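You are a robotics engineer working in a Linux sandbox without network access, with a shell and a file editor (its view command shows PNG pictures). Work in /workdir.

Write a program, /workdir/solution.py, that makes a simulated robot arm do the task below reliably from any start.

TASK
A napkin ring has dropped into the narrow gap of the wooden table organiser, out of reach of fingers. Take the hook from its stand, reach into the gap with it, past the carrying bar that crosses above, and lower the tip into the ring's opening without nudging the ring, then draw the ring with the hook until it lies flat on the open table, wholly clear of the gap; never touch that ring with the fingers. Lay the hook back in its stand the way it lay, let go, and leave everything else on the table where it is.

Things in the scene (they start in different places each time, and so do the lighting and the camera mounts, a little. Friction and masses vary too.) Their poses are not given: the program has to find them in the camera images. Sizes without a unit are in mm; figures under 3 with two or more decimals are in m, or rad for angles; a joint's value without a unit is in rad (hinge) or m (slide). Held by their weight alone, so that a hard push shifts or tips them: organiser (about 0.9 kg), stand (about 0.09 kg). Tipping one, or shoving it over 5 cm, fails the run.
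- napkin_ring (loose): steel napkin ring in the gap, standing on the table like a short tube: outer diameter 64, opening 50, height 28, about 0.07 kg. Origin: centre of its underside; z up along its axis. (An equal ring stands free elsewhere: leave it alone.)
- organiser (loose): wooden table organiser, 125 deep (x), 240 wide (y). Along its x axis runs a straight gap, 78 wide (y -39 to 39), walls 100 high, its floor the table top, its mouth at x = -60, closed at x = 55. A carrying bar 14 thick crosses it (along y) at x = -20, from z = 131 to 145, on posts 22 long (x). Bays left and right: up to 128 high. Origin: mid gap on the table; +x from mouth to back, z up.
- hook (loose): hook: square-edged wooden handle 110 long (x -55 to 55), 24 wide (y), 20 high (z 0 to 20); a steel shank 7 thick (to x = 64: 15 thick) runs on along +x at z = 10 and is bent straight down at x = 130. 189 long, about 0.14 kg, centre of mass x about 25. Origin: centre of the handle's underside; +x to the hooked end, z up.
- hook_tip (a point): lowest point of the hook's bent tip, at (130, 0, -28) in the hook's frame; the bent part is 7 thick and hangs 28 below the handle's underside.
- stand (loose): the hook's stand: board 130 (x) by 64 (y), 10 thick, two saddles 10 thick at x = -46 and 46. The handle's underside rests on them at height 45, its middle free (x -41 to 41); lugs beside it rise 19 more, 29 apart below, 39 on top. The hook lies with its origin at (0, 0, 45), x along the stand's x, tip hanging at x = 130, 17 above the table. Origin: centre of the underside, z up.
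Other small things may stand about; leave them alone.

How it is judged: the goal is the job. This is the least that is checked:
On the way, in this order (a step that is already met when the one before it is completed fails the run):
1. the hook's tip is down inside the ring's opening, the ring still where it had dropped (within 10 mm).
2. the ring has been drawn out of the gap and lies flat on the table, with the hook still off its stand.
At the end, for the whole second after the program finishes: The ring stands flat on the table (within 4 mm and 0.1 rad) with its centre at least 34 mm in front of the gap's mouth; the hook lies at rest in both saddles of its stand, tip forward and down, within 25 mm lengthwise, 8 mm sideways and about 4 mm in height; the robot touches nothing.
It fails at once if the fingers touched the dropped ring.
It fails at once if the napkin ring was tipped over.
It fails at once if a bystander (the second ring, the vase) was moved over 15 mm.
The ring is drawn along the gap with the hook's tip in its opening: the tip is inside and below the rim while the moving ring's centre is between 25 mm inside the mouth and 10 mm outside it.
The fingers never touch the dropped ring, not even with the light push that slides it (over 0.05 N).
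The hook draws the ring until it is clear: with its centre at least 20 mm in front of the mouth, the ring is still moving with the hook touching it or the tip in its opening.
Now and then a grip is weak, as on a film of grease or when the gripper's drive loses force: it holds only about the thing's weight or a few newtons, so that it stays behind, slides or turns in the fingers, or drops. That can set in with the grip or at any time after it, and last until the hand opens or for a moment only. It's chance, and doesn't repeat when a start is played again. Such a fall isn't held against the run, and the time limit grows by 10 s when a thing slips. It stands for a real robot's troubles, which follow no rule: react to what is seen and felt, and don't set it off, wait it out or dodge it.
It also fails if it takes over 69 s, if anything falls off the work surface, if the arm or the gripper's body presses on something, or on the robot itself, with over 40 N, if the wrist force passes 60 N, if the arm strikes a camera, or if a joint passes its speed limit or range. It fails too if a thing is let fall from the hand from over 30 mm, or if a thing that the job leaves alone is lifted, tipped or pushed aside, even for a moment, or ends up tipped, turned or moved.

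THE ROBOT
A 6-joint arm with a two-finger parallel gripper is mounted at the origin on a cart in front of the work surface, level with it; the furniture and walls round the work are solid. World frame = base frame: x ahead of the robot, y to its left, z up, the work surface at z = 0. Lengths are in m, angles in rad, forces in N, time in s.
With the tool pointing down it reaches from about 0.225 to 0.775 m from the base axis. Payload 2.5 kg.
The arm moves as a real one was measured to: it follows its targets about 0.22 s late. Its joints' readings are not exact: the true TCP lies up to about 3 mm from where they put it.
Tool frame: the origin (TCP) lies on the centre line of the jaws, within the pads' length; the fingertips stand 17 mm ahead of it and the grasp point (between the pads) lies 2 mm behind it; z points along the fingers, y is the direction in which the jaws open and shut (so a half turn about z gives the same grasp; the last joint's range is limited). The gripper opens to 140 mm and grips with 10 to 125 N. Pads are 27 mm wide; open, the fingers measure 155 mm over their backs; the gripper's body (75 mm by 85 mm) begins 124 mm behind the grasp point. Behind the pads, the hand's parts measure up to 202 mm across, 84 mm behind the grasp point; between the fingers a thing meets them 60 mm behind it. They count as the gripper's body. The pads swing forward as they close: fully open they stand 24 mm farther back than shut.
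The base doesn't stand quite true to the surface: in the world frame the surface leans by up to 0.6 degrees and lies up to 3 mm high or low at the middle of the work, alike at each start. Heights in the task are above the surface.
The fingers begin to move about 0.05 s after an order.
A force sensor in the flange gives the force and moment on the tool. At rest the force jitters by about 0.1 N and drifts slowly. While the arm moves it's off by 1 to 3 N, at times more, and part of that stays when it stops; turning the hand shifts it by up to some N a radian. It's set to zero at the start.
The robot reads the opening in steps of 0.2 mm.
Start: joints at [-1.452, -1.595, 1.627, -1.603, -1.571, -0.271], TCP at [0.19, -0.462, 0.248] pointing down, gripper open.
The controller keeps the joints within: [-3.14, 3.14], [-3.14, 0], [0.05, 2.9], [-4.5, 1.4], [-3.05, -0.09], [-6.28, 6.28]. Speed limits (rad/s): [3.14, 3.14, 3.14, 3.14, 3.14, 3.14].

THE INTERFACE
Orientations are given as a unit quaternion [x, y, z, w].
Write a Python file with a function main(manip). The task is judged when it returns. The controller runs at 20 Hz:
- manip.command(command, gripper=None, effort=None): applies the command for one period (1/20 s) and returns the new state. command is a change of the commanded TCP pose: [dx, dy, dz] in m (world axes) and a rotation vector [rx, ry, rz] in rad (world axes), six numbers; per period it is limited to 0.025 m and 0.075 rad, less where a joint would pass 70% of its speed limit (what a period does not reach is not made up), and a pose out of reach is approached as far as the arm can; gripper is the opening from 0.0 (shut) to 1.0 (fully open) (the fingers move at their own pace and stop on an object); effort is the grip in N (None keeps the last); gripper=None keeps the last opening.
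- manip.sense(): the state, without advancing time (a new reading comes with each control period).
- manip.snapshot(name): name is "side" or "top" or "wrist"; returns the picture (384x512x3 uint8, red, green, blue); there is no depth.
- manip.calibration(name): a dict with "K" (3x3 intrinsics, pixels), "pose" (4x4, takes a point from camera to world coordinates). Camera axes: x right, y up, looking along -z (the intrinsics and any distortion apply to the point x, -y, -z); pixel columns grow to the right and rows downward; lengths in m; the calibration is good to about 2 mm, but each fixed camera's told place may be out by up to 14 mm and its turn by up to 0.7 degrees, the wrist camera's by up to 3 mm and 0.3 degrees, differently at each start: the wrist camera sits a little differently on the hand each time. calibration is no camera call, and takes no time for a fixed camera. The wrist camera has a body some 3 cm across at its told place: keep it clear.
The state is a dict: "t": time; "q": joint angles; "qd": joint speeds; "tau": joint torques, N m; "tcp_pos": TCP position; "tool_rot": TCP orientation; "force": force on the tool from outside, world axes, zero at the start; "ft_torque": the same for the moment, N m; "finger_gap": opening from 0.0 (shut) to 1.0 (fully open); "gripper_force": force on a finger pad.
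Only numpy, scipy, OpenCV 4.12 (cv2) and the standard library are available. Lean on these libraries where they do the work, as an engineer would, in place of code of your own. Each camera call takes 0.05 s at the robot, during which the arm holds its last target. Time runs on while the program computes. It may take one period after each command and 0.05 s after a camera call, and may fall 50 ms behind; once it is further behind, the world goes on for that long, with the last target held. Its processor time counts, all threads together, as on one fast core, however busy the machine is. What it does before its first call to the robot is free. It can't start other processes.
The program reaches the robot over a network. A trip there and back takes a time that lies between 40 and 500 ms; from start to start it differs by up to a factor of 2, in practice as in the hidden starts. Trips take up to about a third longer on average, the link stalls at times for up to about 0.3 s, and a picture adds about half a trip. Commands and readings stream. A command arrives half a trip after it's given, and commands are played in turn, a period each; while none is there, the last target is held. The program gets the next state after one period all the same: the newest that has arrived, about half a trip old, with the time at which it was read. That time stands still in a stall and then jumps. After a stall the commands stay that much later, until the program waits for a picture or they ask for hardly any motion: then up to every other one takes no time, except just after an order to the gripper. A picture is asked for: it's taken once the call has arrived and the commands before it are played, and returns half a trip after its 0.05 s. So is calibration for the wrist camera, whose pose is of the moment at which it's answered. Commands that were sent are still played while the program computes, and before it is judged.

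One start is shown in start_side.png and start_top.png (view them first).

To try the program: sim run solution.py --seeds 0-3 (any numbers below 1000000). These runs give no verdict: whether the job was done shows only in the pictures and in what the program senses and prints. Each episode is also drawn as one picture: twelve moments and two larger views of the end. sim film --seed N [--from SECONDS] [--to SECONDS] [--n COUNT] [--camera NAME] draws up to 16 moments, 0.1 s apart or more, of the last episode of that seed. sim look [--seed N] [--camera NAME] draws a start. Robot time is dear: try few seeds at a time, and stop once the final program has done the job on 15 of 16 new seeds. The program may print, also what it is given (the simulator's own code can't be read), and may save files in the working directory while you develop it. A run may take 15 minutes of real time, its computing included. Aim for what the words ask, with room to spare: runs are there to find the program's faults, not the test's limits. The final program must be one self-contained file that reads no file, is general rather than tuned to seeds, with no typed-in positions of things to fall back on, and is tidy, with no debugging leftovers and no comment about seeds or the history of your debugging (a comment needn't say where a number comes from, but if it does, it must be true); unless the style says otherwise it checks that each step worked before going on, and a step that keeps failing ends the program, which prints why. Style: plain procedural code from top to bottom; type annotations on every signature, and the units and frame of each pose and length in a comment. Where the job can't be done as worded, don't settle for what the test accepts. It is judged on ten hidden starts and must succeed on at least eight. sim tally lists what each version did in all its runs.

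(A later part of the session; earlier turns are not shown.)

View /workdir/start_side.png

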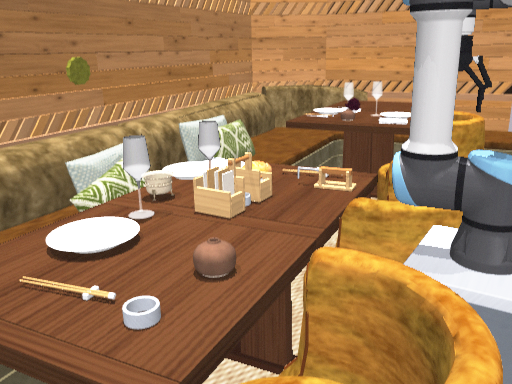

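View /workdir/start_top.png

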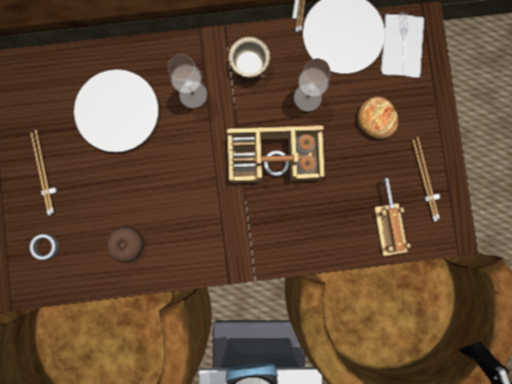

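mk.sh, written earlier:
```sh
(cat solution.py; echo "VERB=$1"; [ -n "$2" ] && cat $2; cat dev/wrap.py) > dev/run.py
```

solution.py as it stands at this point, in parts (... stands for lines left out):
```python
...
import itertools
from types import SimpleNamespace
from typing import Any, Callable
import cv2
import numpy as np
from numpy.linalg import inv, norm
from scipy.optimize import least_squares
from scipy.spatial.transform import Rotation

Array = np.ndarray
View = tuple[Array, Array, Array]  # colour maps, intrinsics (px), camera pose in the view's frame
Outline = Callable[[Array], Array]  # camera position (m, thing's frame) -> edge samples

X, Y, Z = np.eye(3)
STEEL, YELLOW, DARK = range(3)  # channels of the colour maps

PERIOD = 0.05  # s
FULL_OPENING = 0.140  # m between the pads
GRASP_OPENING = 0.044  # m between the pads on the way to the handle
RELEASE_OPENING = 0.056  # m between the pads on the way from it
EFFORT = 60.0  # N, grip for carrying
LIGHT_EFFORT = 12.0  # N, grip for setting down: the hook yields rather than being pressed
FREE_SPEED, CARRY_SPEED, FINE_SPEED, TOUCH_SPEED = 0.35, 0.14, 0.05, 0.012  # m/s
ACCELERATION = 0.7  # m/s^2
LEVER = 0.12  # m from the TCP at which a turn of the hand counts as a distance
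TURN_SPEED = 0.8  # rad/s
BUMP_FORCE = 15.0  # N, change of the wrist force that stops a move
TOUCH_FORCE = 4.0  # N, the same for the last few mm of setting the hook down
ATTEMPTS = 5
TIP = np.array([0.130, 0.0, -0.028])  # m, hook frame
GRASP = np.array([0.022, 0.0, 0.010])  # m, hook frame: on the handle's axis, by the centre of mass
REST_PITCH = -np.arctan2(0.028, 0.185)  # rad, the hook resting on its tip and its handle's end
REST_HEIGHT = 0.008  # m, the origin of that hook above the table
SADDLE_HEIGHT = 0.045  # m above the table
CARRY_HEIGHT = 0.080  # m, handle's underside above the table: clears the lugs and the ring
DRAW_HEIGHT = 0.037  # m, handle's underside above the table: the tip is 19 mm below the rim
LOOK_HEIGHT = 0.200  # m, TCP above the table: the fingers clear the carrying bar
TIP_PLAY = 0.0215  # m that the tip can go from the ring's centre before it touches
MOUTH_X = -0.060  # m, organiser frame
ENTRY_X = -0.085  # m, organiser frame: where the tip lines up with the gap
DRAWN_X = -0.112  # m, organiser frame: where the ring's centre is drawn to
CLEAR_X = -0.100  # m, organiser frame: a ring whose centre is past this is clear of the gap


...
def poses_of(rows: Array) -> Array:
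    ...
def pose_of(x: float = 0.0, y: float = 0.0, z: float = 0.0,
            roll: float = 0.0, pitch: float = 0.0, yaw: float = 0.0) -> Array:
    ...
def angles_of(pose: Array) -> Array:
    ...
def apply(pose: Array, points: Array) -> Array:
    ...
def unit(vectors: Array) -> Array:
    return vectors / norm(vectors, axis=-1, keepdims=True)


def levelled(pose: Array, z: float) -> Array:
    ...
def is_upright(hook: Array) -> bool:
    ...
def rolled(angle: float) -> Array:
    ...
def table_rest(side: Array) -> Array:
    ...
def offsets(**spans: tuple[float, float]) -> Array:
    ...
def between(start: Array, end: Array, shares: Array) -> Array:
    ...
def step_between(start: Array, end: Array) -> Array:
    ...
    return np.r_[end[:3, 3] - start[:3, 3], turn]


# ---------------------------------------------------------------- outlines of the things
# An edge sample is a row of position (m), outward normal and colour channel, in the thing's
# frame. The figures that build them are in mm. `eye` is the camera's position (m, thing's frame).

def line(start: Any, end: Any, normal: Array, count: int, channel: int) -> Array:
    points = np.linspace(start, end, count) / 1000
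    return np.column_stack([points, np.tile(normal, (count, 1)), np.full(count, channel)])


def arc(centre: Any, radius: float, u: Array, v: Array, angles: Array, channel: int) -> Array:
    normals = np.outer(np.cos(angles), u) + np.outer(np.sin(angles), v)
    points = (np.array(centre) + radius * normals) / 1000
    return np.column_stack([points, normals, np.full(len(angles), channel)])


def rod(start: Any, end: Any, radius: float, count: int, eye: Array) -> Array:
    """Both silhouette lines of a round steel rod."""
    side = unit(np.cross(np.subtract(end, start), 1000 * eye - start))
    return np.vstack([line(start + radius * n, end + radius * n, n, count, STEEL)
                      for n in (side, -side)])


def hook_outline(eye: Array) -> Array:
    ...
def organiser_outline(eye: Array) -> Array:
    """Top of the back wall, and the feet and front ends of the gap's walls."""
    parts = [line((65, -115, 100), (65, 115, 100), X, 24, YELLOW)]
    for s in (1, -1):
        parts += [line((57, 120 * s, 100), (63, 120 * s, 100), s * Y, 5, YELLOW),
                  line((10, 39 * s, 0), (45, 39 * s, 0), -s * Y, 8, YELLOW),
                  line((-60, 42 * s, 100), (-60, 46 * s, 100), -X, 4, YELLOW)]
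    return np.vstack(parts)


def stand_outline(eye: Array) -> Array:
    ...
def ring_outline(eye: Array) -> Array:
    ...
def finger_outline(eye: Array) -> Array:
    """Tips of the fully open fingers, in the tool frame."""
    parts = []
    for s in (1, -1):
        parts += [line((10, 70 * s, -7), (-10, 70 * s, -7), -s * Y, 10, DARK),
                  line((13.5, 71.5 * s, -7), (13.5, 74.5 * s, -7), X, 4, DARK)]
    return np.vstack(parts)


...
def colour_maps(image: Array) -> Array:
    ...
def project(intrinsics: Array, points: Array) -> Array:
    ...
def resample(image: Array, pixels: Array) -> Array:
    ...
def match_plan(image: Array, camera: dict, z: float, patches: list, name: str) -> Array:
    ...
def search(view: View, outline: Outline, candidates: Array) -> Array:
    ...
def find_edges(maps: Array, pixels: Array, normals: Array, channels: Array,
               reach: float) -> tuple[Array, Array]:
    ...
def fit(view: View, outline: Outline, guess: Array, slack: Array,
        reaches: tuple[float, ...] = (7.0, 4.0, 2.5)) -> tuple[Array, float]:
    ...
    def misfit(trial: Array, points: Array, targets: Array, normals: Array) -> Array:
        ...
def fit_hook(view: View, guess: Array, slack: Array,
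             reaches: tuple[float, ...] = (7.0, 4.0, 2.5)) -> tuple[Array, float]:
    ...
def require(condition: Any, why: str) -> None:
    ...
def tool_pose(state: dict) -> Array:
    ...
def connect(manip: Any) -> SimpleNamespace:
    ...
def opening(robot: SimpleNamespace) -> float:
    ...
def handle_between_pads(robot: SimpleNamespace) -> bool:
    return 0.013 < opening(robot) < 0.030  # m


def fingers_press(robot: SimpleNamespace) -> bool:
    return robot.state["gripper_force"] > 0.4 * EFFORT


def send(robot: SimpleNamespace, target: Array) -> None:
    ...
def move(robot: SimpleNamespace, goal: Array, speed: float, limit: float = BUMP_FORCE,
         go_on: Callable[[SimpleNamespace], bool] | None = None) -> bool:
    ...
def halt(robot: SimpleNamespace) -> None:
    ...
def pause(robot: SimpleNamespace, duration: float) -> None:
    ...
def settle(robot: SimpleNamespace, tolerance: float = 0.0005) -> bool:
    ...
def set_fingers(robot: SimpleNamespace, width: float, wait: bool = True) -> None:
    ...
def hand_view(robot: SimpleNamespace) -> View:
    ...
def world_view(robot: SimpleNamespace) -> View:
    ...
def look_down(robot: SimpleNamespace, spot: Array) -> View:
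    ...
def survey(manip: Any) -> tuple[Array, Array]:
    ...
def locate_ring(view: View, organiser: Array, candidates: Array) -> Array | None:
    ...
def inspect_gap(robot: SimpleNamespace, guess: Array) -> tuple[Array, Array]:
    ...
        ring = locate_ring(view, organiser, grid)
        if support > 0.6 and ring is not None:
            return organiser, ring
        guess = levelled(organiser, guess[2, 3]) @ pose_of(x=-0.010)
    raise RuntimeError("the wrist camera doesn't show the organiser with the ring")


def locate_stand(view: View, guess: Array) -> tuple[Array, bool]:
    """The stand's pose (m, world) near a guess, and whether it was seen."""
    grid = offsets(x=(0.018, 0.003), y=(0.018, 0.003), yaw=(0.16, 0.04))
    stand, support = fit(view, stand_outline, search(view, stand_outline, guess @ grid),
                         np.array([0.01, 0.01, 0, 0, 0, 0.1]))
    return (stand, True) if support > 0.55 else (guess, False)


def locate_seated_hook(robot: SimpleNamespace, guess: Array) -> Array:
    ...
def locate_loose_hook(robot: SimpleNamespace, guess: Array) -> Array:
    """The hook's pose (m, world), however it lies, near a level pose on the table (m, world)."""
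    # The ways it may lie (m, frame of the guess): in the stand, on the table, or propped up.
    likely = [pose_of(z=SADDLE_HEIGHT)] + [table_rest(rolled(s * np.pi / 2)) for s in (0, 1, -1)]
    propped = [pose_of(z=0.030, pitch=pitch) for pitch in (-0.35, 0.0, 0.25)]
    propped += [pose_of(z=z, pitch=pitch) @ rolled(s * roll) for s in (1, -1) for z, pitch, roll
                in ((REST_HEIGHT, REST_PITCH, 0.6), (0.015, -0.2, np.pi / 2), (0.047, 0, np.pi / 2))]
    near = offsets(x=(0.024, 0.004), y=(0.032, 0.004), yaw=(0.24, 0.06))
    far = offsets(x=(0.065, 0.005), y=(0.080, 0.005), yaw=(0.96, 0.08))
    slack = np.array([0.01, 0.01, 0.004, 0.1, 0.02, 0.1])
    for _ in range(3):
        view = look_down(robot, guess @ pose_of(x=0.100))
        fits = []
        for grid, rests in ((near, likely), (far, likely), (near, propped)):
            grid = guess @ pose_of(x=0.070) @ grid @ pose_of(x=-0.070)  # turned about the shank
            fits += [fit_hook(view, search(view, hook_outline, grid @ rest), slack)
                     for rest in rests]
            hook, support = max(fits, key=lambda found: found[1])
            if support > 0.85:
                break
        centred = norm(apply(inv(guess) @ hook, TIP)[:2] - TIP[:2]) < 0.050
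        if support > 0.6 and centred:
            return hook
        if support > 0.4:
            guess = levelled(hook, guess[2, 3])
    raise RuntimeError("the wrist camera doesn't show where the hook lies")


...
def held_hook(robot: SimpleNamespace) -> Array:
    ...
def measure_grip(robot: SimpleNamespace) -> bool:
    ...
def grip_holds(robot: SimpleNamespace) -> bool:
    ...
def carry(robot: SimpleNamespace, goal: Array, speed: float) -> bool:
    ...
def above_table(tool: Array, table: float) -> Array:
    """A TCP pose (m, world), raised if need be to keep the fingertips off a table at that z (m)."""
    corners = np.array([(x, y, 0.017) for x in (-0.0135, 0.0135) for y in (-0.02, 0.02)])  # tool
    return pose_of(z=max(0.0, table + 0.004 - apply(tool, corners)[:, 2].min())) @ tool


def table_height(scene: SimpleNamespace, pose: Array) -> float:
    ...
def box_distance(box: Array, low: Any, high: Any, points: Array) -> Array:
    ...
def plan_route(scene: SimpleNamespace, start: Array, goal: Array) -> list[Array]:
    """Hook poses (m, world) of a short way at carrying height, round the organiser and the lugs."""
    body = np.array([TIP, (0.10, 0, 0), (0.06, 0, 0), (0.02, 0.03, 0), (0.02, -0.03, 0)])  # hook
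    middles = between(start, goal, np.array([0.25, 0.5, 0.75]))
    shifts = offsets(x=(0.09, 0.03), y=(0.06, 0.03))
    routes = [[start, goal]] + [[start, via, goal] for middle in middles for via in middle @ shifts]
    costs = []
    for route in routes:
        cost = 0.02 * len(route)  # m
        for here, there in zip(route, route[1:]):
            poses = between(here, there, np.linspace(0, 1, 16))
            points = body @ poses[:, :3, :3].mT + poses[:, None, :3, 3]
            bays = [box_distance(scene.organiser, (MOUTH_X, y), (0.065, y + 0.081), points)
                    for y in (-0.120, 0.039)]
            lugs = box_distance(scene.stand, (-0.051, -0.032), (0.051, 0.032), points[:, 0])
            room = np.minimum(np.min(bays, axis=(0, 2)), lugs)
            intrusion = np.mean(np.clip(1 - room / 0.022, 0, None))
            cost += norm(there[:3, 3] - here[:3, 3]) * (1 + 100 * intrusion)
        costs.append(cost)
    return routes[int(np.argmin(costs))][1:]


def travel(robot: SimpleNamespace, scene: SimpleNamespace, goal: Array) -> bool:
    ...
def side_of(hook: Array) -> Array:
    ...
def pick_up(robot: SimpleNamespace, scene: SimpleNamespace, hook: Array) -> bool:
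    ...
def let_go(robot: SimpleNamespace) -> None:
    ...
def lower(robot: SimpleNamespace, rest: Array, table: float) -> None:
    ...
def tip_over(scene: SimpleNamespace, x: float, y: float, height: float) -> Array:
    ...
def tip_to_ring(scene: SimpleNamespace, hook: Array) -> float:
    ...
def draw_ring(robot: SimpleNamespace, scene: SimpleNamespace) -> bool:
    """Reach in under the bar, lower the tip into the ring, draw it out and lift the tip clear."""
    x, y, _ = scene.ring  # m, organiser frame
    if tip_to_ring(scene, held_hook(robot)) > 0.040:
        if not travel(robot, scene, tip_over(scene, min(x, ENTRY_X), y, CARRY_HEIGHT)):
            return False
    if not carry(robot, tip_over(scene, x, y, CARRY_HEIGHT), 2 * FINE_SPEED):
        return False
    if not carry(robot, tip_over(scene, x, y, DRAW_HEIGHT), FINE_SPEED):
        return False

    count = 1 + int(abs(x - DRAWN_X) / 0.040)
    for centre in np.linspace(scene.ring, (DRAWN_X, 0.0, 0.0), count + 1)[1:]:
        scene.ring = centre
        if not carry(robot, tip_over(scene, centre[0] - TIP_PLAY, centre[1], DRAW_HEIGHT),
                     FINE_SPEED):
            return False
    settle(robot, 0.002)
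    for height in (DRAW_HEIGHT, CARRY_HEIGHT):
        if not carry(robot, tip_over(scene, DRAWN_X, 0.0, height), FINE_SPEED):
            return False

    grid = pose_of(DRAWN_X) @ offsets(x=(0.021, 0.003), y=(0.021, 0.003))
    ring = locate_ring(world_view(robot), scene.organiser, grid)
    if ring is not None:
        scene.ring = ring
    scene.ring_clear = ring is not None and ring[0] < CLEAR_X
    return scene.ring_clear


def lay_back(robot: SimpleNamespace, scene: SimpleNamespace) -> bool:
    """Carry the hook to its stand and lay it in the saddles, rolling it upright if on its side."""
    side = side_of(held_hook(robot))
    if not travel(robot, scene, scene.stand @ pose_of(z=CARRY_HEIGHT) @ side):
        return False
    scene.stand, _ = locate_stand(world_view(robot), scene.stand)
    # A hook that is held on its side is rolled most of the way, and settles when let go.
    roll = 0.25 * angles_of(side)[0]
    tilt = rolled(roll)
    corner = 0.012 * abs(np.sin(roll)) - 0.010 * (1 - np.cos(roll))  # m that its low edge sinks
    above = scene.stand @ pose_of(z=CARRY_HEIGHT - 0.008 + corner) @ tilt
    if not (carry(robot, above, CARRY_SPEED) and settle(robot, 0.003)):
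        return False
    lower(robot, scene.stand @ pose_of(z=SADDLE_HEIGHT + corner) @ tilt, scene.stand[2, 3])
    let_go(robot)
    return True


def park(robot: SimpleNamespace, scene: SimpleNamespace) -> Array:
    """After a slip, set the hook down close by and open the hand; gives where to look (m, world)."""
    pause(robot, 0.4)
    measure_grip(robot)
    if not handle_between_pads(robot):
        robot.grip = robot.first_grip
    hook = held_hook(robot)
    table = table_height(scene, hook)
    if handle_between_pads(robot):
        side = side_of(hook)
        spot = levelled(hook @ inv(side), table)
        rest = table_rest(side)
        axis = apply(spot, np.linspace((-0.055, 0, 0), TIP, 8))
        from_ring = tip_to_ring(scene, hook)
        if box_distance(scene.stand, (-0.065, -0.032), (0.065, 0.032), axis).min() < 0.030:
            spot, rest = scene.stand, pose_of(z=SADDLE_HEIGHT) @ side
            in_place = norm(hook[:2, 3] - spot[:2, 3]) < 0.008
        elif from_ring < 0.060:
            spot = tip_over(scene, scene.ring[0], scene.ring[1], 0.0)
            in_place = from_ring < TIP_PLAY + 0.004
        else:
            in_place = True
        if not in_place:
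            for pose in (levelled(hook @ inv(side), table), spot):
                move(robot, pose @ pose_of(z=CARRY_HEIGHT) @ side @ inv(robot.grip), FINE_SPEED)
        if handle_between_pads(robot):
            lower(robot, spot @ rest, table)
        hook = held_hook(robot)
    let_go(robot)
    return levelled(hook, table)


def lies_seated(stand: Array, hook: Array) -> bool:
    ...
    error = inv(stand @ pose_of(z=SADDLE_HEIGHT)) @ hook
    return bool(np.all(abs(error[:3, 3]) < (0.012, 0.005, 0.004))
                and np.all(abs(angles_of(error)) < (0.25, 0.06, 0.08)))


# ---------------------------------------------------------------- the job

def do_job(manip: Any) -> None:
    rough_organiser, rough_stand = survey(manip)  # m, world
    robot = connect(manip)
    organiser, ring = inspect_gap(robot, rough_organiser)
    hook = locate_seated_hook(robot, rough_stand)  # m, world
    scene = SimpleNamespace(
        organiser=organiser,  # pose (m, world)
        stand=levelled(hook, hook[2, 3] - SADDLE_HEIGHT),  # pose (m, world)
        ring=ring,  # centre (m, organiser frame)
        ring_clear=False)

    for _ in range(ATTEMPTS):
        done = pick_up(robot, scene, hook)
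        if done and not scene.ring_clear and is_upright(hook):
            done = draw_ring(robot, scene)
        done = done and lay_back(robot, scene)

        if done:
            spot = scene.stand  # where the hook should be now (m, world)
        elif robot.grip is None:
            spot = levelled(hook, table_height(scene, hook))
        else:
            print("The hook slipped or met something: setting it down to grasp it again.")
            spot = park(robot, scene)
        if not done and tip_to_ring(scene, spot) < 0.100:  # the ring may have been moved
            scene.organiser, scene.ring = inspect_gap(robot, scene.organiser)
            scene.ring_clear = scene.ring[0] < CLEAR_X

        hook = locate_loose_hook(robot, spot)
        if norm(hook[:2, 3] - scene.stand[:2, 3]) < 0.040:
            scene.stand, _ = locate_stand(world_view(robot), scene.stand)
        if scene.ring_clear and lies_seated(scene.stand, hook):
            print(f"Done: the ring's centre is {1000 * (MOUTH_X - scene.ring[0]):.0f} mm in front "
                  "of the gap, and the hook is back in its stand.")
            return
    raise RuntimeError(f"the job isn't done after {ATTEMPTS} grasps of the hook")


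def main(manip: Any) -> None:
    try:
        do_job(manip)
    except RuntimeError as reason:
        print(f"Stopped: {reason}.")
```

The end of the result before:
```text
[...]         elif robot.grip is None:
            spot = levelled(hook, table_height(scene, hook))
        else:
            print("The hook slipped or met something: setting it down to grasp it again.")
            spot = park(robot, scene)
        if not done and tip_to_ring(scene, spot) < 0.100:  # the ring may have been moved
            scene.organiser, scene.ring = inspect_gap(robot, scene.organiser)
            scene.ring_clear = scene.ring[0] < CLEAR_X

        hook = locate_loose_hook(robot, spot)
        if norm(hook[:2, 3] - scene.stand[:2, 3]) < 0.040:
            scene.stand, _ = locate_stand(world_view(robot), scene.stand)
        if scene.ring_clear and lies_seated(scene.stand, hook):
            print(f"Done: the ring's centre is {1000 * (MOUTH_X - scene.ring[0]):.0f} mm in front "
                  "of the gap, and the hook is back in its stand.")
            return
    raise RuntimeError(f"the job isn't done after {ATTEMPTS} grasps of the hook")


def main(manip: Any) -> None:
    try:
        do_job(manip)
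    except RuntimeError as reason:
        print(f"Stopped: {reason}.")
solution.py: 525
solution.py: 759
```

```bash
cd /workdir; cat dev/edh.py - > dev/ed7.py <<'E'
rep("X, Y, Z = np.eye(3)","X, Y = np.eye(3)[:2]")
rep('''-> tuple[Array, bool]:
    """The stand's pose (m, world) near a guess, and whether it was seen."""''','''-> Array:
    """The stand's pose (m, world) near where it last stood; that pose if its board is hidden."""''')
rep("return (stand, True) if support > 0.55 else (guess, False)","return stand if support > 0.55 else guess")
s=s.replace("scene.stand, _ = locate_stand","scene.stand = locate_stand")
rep('''    propped += [pose_of(z=z, pitch=pitch) @ rolled(s * roll) for s in (1, -1) for z, pitch, roll
                in ((REST_HEIGHT, REST_PITCH, 0.6), (0.015, -0.2, np.pi / 2), (0.047, 0, np.pi / 2))]
''','''    for s in (1, -1):
        propped += [pose_of(z=REST_HEIGHT, pitch=REST_PITCH) @ rolled(s * 0.6),
                    pose_of(z=0.015, pitch=-0.2) @ rolled(s * np.pi / 2),
                    pose_of(z=SADDLE_HEIGHT + 0.002) @ rolled(s * np.pi / 2)]
''')
rep('"""After a slip, set the hook down close by and open the hand; gives where to look (m, world)."""','''"""After a slip, set the hook down and open the hand; gives where to look (pose, m, world).

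    It goes into the stand or the ring's opening if it is close to one, else onto the table.
    """''')
rep('''    if not carry(robot, tip_over(scene, x, y, DRAW_HEIGHT), FINE_SPEED):
        return False
''','''    if not (carry(robot, tip_over(scene, x, y, DRAW_HEIGHT), FINE_SPEED) and settle(robot, 0.002)):
        return False
    tip = apply(inv(scene.organiser) @ tool_pose(robot.state) @ robot.grip, TIP)  # m, organiser
    if norm(tip[:2] - (x, y)) > TIP_PLAY / 2 or tip[2] > RING_HEIGHT - 0.010:
        return False
''')
rep("TIP_PLAY = ","RING_HEIGHT = 0.028  # m\nTIP_PLAY = ")
rep('''channel: int) -> Array:
    points = np.linspace''','''channel: int) -> Array:
    """Edge samples along a straight edge between two points (mm, thing's frame)."""
    points = np.linspace''')
rep('''channel: int) -> Array:
    normals = np.outer''','''channel: int) -> Array:
    """Edge samples on a circle (mm, thing's frame), at angles (rad) from axis u towards v."""
    normals = np.outer''')
rep('"""Both silhouette lines of a round steel rod."""','"""Both silhouette lines of a round steel rod (mm, thing\'s frame)."""')
rep('''-> Array:
    return vectors /''','''-> Array:
    """The vectors scaled to length one."""
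    return vectors /''')
rep('''    return 0.013 < opening''','''    """Whether the pads stand apart by about the handle's width or height."""
    return 0.013 < opening''')
rep('''    return robot.state["gripper_force"] > 0.4''','''    """Whether the pads feel a fair share of the ordered grip."""
    return robot.state["gripper_force"] > 0.4''')
rep("-0.02, 0.02)])  # tool","-0.02, 0.02)])  # tool") 
rep('''    corners = np.array([(x, y, 0.017) for x in (-0.0135, 0.0135) for y in (-0.02, 0.02)])  # tool
''','''    # The fingertips' outer corners (m, tool frame).
    corners = np.array([(x, y, 0.017) for x in (-0.0135, 0.0135) for y in (-0.02, 0.02)])
''')
rep('''    body = np.array([TIP, (0.10, 0, 0), (0.06, 0, 0), (0.02, 0.03, 0), (0.02, -0.03, 0)])  # hook
''','''    # The tip, the shank and the fingers' backs (m, hook frame).
    body = np.array([TIP, (0.10, 0, 0), (0.06, 0, 0), (0.02, 0.03, 0), (0.02, -0.03, 0)])
''')
rep('''def do_job(manip: Any) -> None:
''','''def do_job(manip: Any) -> None:
    """Find the things; then grasp, draw and lay back until both results are seen to be right."""
''')
rep('''def main(manip: Any) -> None:
''','''def main(manip: Any) -> None:
    """Do the job, or print why it can't go on."""
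''')
open('solution.py','w').write(s)
E
python3 dev/ed7.py; awk 'length>100{print FILENAME": "FNR}' solution.py; sim run solution.py --seeds 100-107
```

```text
seed 100: ran (34.23 s, 0.62 s of it while the program computed)
  peaks (forces smoothed over 0.04 s; joint_speed as a share of its limit): {'wrist_N': 4.59, 'joint_speed': 0.31}
  printed:
    Done: the ring's centre is 50 mm in front of the gap, and the hook is back in its stand.
seed 101: ran (31.76 s, 0.72 s of it while the program computed)
  peaks (forces smoothed over 0.04 s; joint_speed as a share of its limit): {'wrist_N': 4.93, 'joint_speed': 0.23}
  printed:
    Done: the ring's centre is 51 mm in front of the gap, and the hook is back in its stand.
seed 102: ran (44.16 s, 1.08 s of it while the program computed)
  peaks (forces smoothed over 0.04 s; joint_speed as a share of its limit): {'wrist_N': 29.42, 'joint_speed': 0.31}
  printed:
    The hook slipped or met something: setting it down to grasp it again.
    Done: the ring's centre is 52 mm in front of the gap, and the hook is back in its stand.
seed 103: ran (29.6 s, 0.57 s of it while the program computed)
  peaks (forces smoothed over 0.04 s; joint_speed as a share of its limit): {'wrist_N': 4.81, 'joint_speed': 0.24}
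  printed:
    Done: the ring's centre is 51 mm in front of the gap, and the hook is back in its stand.
seed 104: ran (39.14 s, 0.8 s of it while the program computed)
  peaks (forces smoothed over 0.04 s; joint_speed as a share of its limit): {'wrist_N': 5.34, 'joint_speed': 0.24}
  printed:
    The hook slipped or met something: setting it down to grasp it again.
    Done: the ring's centre is 50 mm in front of the gap, and the hook is back in its stand.
seed 105: ran (43.23 s, 0.96 s of it while the program computed)
  peaks (forces smoothed over 0.04 s; joint_speed as a share of its limit): {'wrist_N': 5.21, 'joint_speed': 0.24}
  printed:
    The hook slipped or met something: setting it down to grasp it again.
    The hook slipped or met something: setting it down to grasp it again.
    Done: the ring's centre is 51 mm in front of the gap, and the hook is back in its stand.
seed 106: ran (31.57 s, 0.66 s of it while the program computed)
  peaks (forces smoothed over 0.04 s; joint_speed as a share of its limit): {'wrist_N': 5.04, 'joint_speed': 0.23}
  printed:
    Done: the ring's centre is 50 mm in front of the gap, and the hook is back in its stand.
seed 107: ran (64.98 s, 1.23 s of it while the program computed)
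  peaks (forces smoothed over 0.04 s; joint_speed as a share of its limit): {'wrist_N': 9.81, 'joint_speed': 0.31}
  printed:
    The hook slipped or met something: setting it down to grasp it again.
    The hook slipped or met something: setting it down to grasp it again.
    The hook slipped or met something: setting it down to grasp it again.
    Done: the ring's centre is 51 mm in front of the gap, and the hook is back in its stand.
seed 100 drawn, picture: /workdir/pics/film_29_100.png
seed 101 drawn, picture: /workdir/pics/film_29_101.png
seed 102 drawn, picture: /workdir/pics/film_29_102.png
seed 103 drawn, picture: /workdir/pics/film_29_103.png
seed 104 drawn, picture: /workdir/pics/film_29_104.png
seed 105 drawn, picture: /workdir/pics/film_29_105.png
seed 106 drawn, picture: /workdir/pics/film_29_106.png
seed 107 drawn, picture: /workdir/pics/film_29_107.png
8 run
```

```bash
cd /workdir; sim film --seed 107 --from 9 --to 54 --n 16 --camera wrist; sim film --seed 105 --from 8 --to 38 --n 16 --camera wrist; sim film --seed 102 --from 8 --to 40 --n 16 --camera wrist
```

```text
picture: /workdir/pics/part_1_107.png
picture: /workdir/pics/part_2_105.png
picture: /workdir/pics/part_3_102.png
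```

View /workdir/pics/part_1_107.png

View /workdir/pics/part_2_105.png

View /workdir/pics/part_3_102.png

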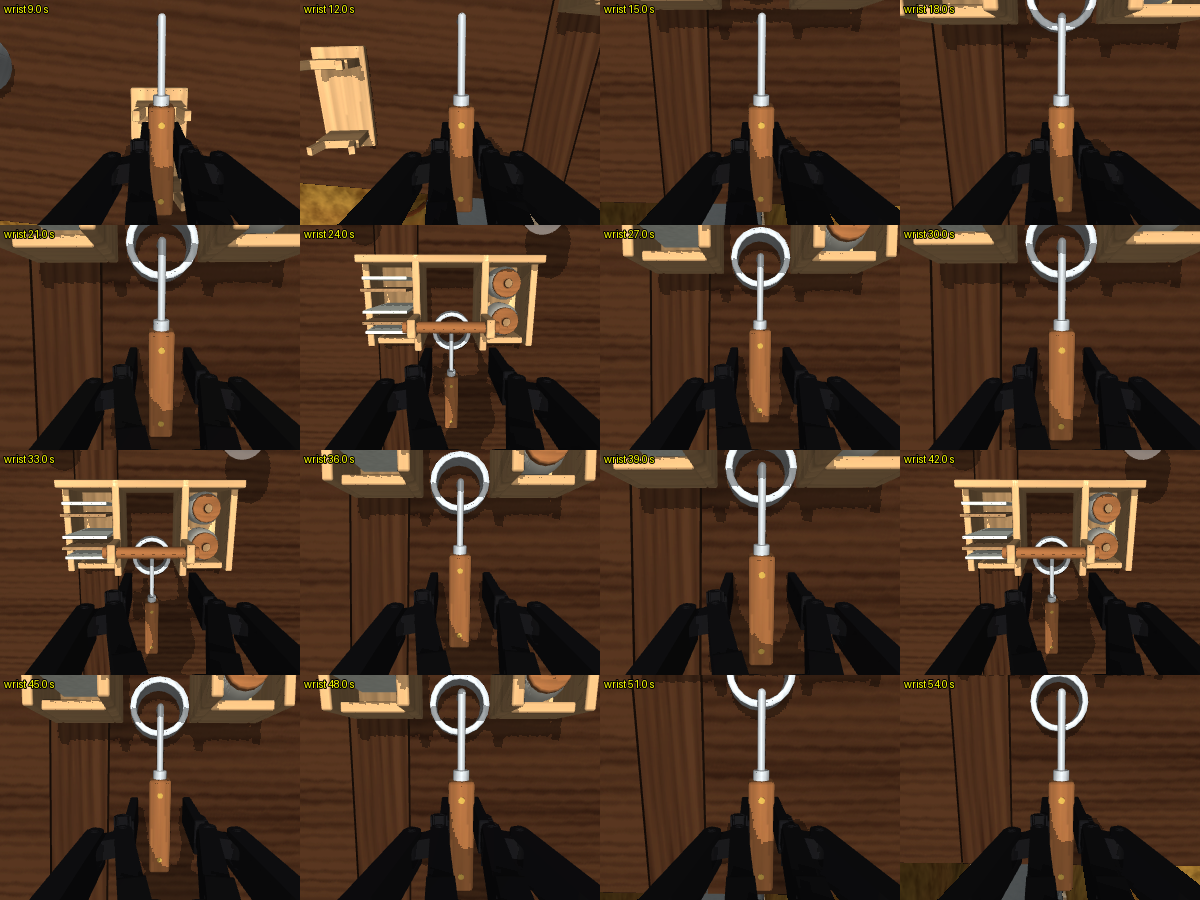

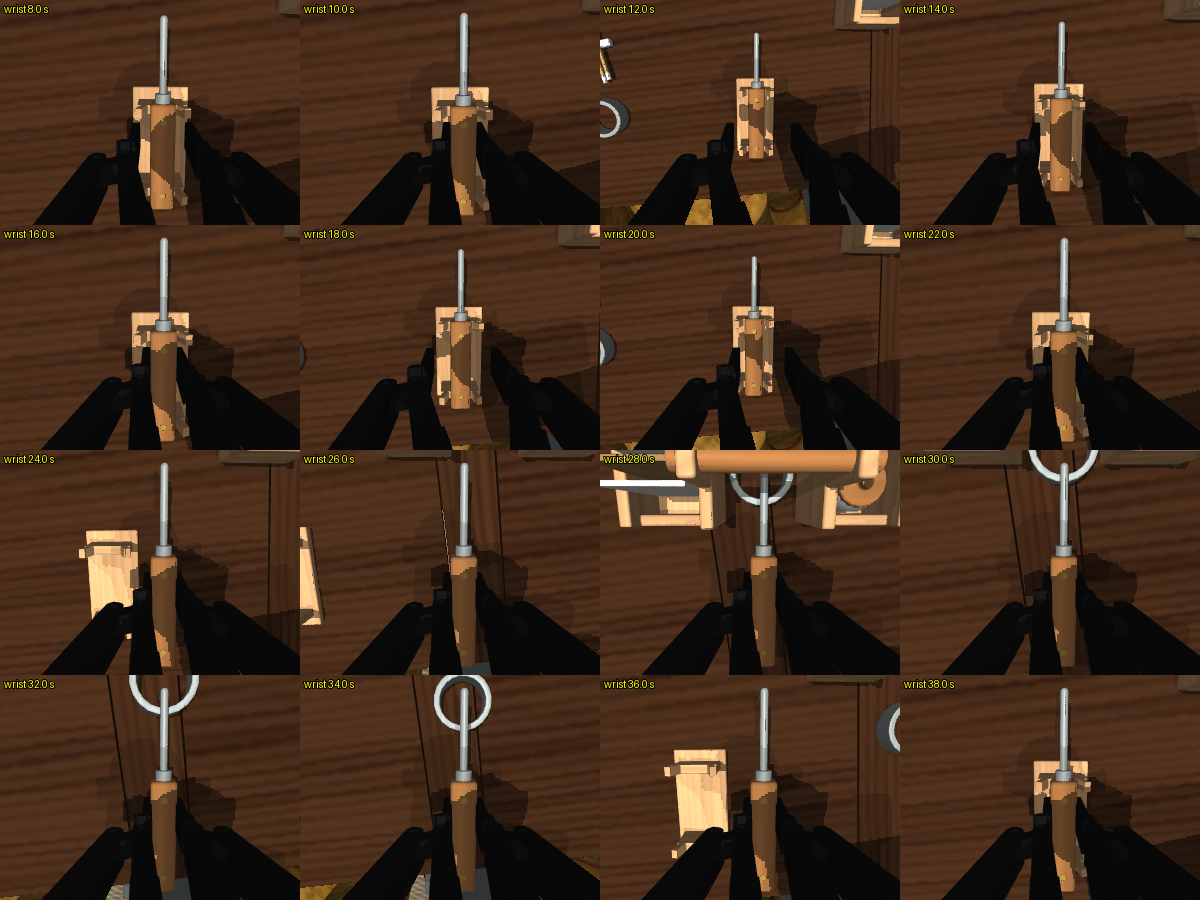

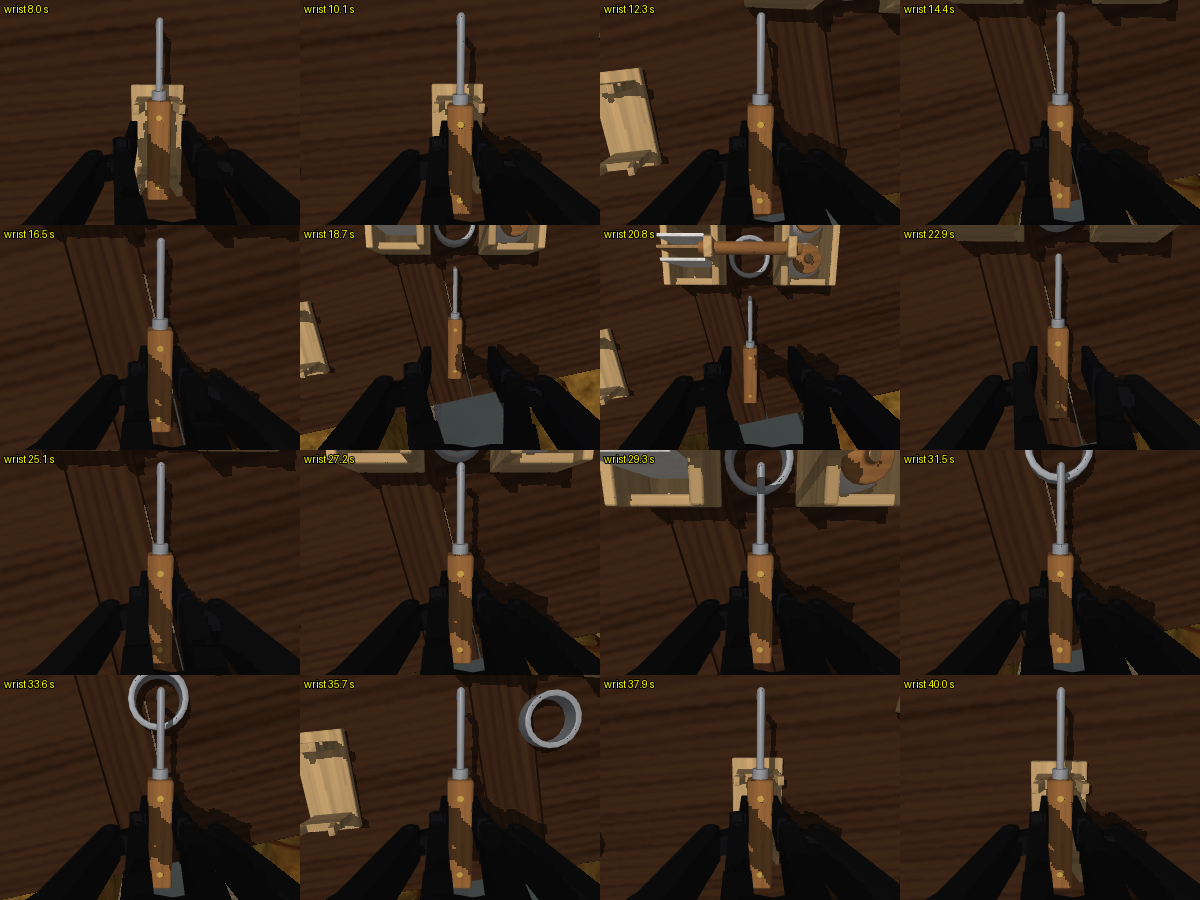

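```bash
cd /workdir; sh dev/mk.sh 0; sim run dev/run.py --seeds 102,105,107 | grep -v -e locate_stand -e connect
```

```text
seed 102: stopped at 24.56 s: the program stopped with an error, or used up its computing time (24.56 s, 0.83 s of it while the program computed)
  peaks (forces smoothed over 0.04 s; joint_speed as a share of its limit): {'wrist_N': 5.28, 'joint_speed': 0.24}
  printed:
    Traceback (most recent call last):
      File "/workdir/dev/run.py", line 898, in main
        try: _main(_P(manip))
             ~~~~~^^^^^^^^^^^
      File "/workdir/dev/run.py", line 857, in main
        do_job(manip)
        ~~~~~~^^^^^^^
      File "/workdir/dev/run.py", line 831, in do_job
        done = done and lay_back(robot, scene)
                        ~~~~~~~~^^^^^^^^^^^^^^
      File "/workdir/dev/run.py", line 884, in g
        r=f(*a,**k)
      File "/workdir/dev/run.py", line 758, in lay_back
      File "/workdir/dev/run.py", line 889, in g
      File "/workdir/dev/run.py", line 865, in six
        def six(p): return np.r_[p[:3,3]*1e3,np.degrees(angles_of(p))].round(1)
                                 ~^^^^^^
    IndexError: too many indices for array: array is 1-dimensional, but 2 were indexed
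      4.0 inspect_gap [696.3  11.8   1.    0.    0.   -6.3] [-17.5   0.7   0. ]
     10.1 pick_up True
     20.9 draw_ring True
    dev/log_16656548.pk
seed 105: stopped at 23.87 s: the program stopped with an error, or used up its computing time (23.87 s, 0.48 s of it while the program computed)
  peaks (forces smoothed over 0.04 s; joint_speed as a share of its limit): {'wrist_N': 5.06, 'joint_speed': 0.24}
  printed:
    Traceback (most recent call last):
      File "/workdir/dev/run.py", line 898, in main
        try: _main(_P(manip))
             ~~~~~^^^^^^^^^^^
      File "/workdir/dev/run.py", line 857, in main
        do_job(manip)
        ~~~~~~^^^^^^^
      File "/workdir/dev/run.py", line 831, in do_job
        done = done and lay_back(robot, scene)
                        ~~~~~~~~^^^^^^^^^^^^^^
      File "/workdir/dev/run.py", line 884, in g
        r=f(*a,**k)
      File "/workdir/dev/run.py", line 758, in lay_back
      File "/workdir/dev/run.py", line 889, in g
      File "/workdir/dev/run.py", line 865, in six
        def six(p): return np.r_[p[:3,3]*1e3,np.degrees(angles_of(p))].round(1)
                                 ~^^^^^^
    IndexError: too many indices for array: array is 1-dimensional, but 2 were indexed
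      3.9 inspect_gap [710.4  61.    1.    0.    0.    1.1] [-10.5   0.8   0. ]
      9.7 pick_up True
     20.5 draw_ring True
    dev/log_16662199.pk
seed 107: stopped at 26.39 s: the program stopped with an error, or used up its computing time (26.39 s, 0.32 s of it while the program computed)
  peaks (forces smoothed over 0.04 s; joint_speed as a share of its limit): {'wrist_N': 5.19, 'joint_speed': 0.24}
  printed:
    Traceback (most recent call last):
      File "/workdir/dev/run.py", line 898, in main
        try: _main(_P(manip))
             ~~~~~^^^^^^^^^^^
      File "/workdir/dev/run.py", line 857, in main
        do_job(manip)
        ~~~~~~^^^^^^^
      File "/workdir/dev/run.py", line 831, in do_job
        done = done and lay_back(robot, scene)
                        ~~~~~~~~^^^^^^^^^^^^^^
      File "/workdir/dev/run.py", line 884, in g
        r=f(*a,**k)
      File "/workdir/dev/run.py", line 758, in lay_back
      File "/workdir/dev/run.py", line 889, in g
      File "/workdir/dev/run.py", line 865, in six
        def six(p): return np.r_[p[:3,3]*1e3,np.degrees(angles_of(p))].round(1)
                                 ~^^^^^^
    IndexError: too many indices for array: array is 1-dimensional, but 2 were indexed
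      3.6 inspect_gap [710.6  -0.3   1.3   0.    0.    8.8] [-13.8  -2.9   0. ]
      9.7 pick_up True
     21.7 draw_ring True
    dev/log_16658949.pk
seed 102 drawn, picture: /workdir/pics/film_32_102.png
seed 105 drawn, picture: /workdir/pics/film_32_105.png
seed 107 drawn, picture: /workdir/pics/film_32_107.png
3 run
```

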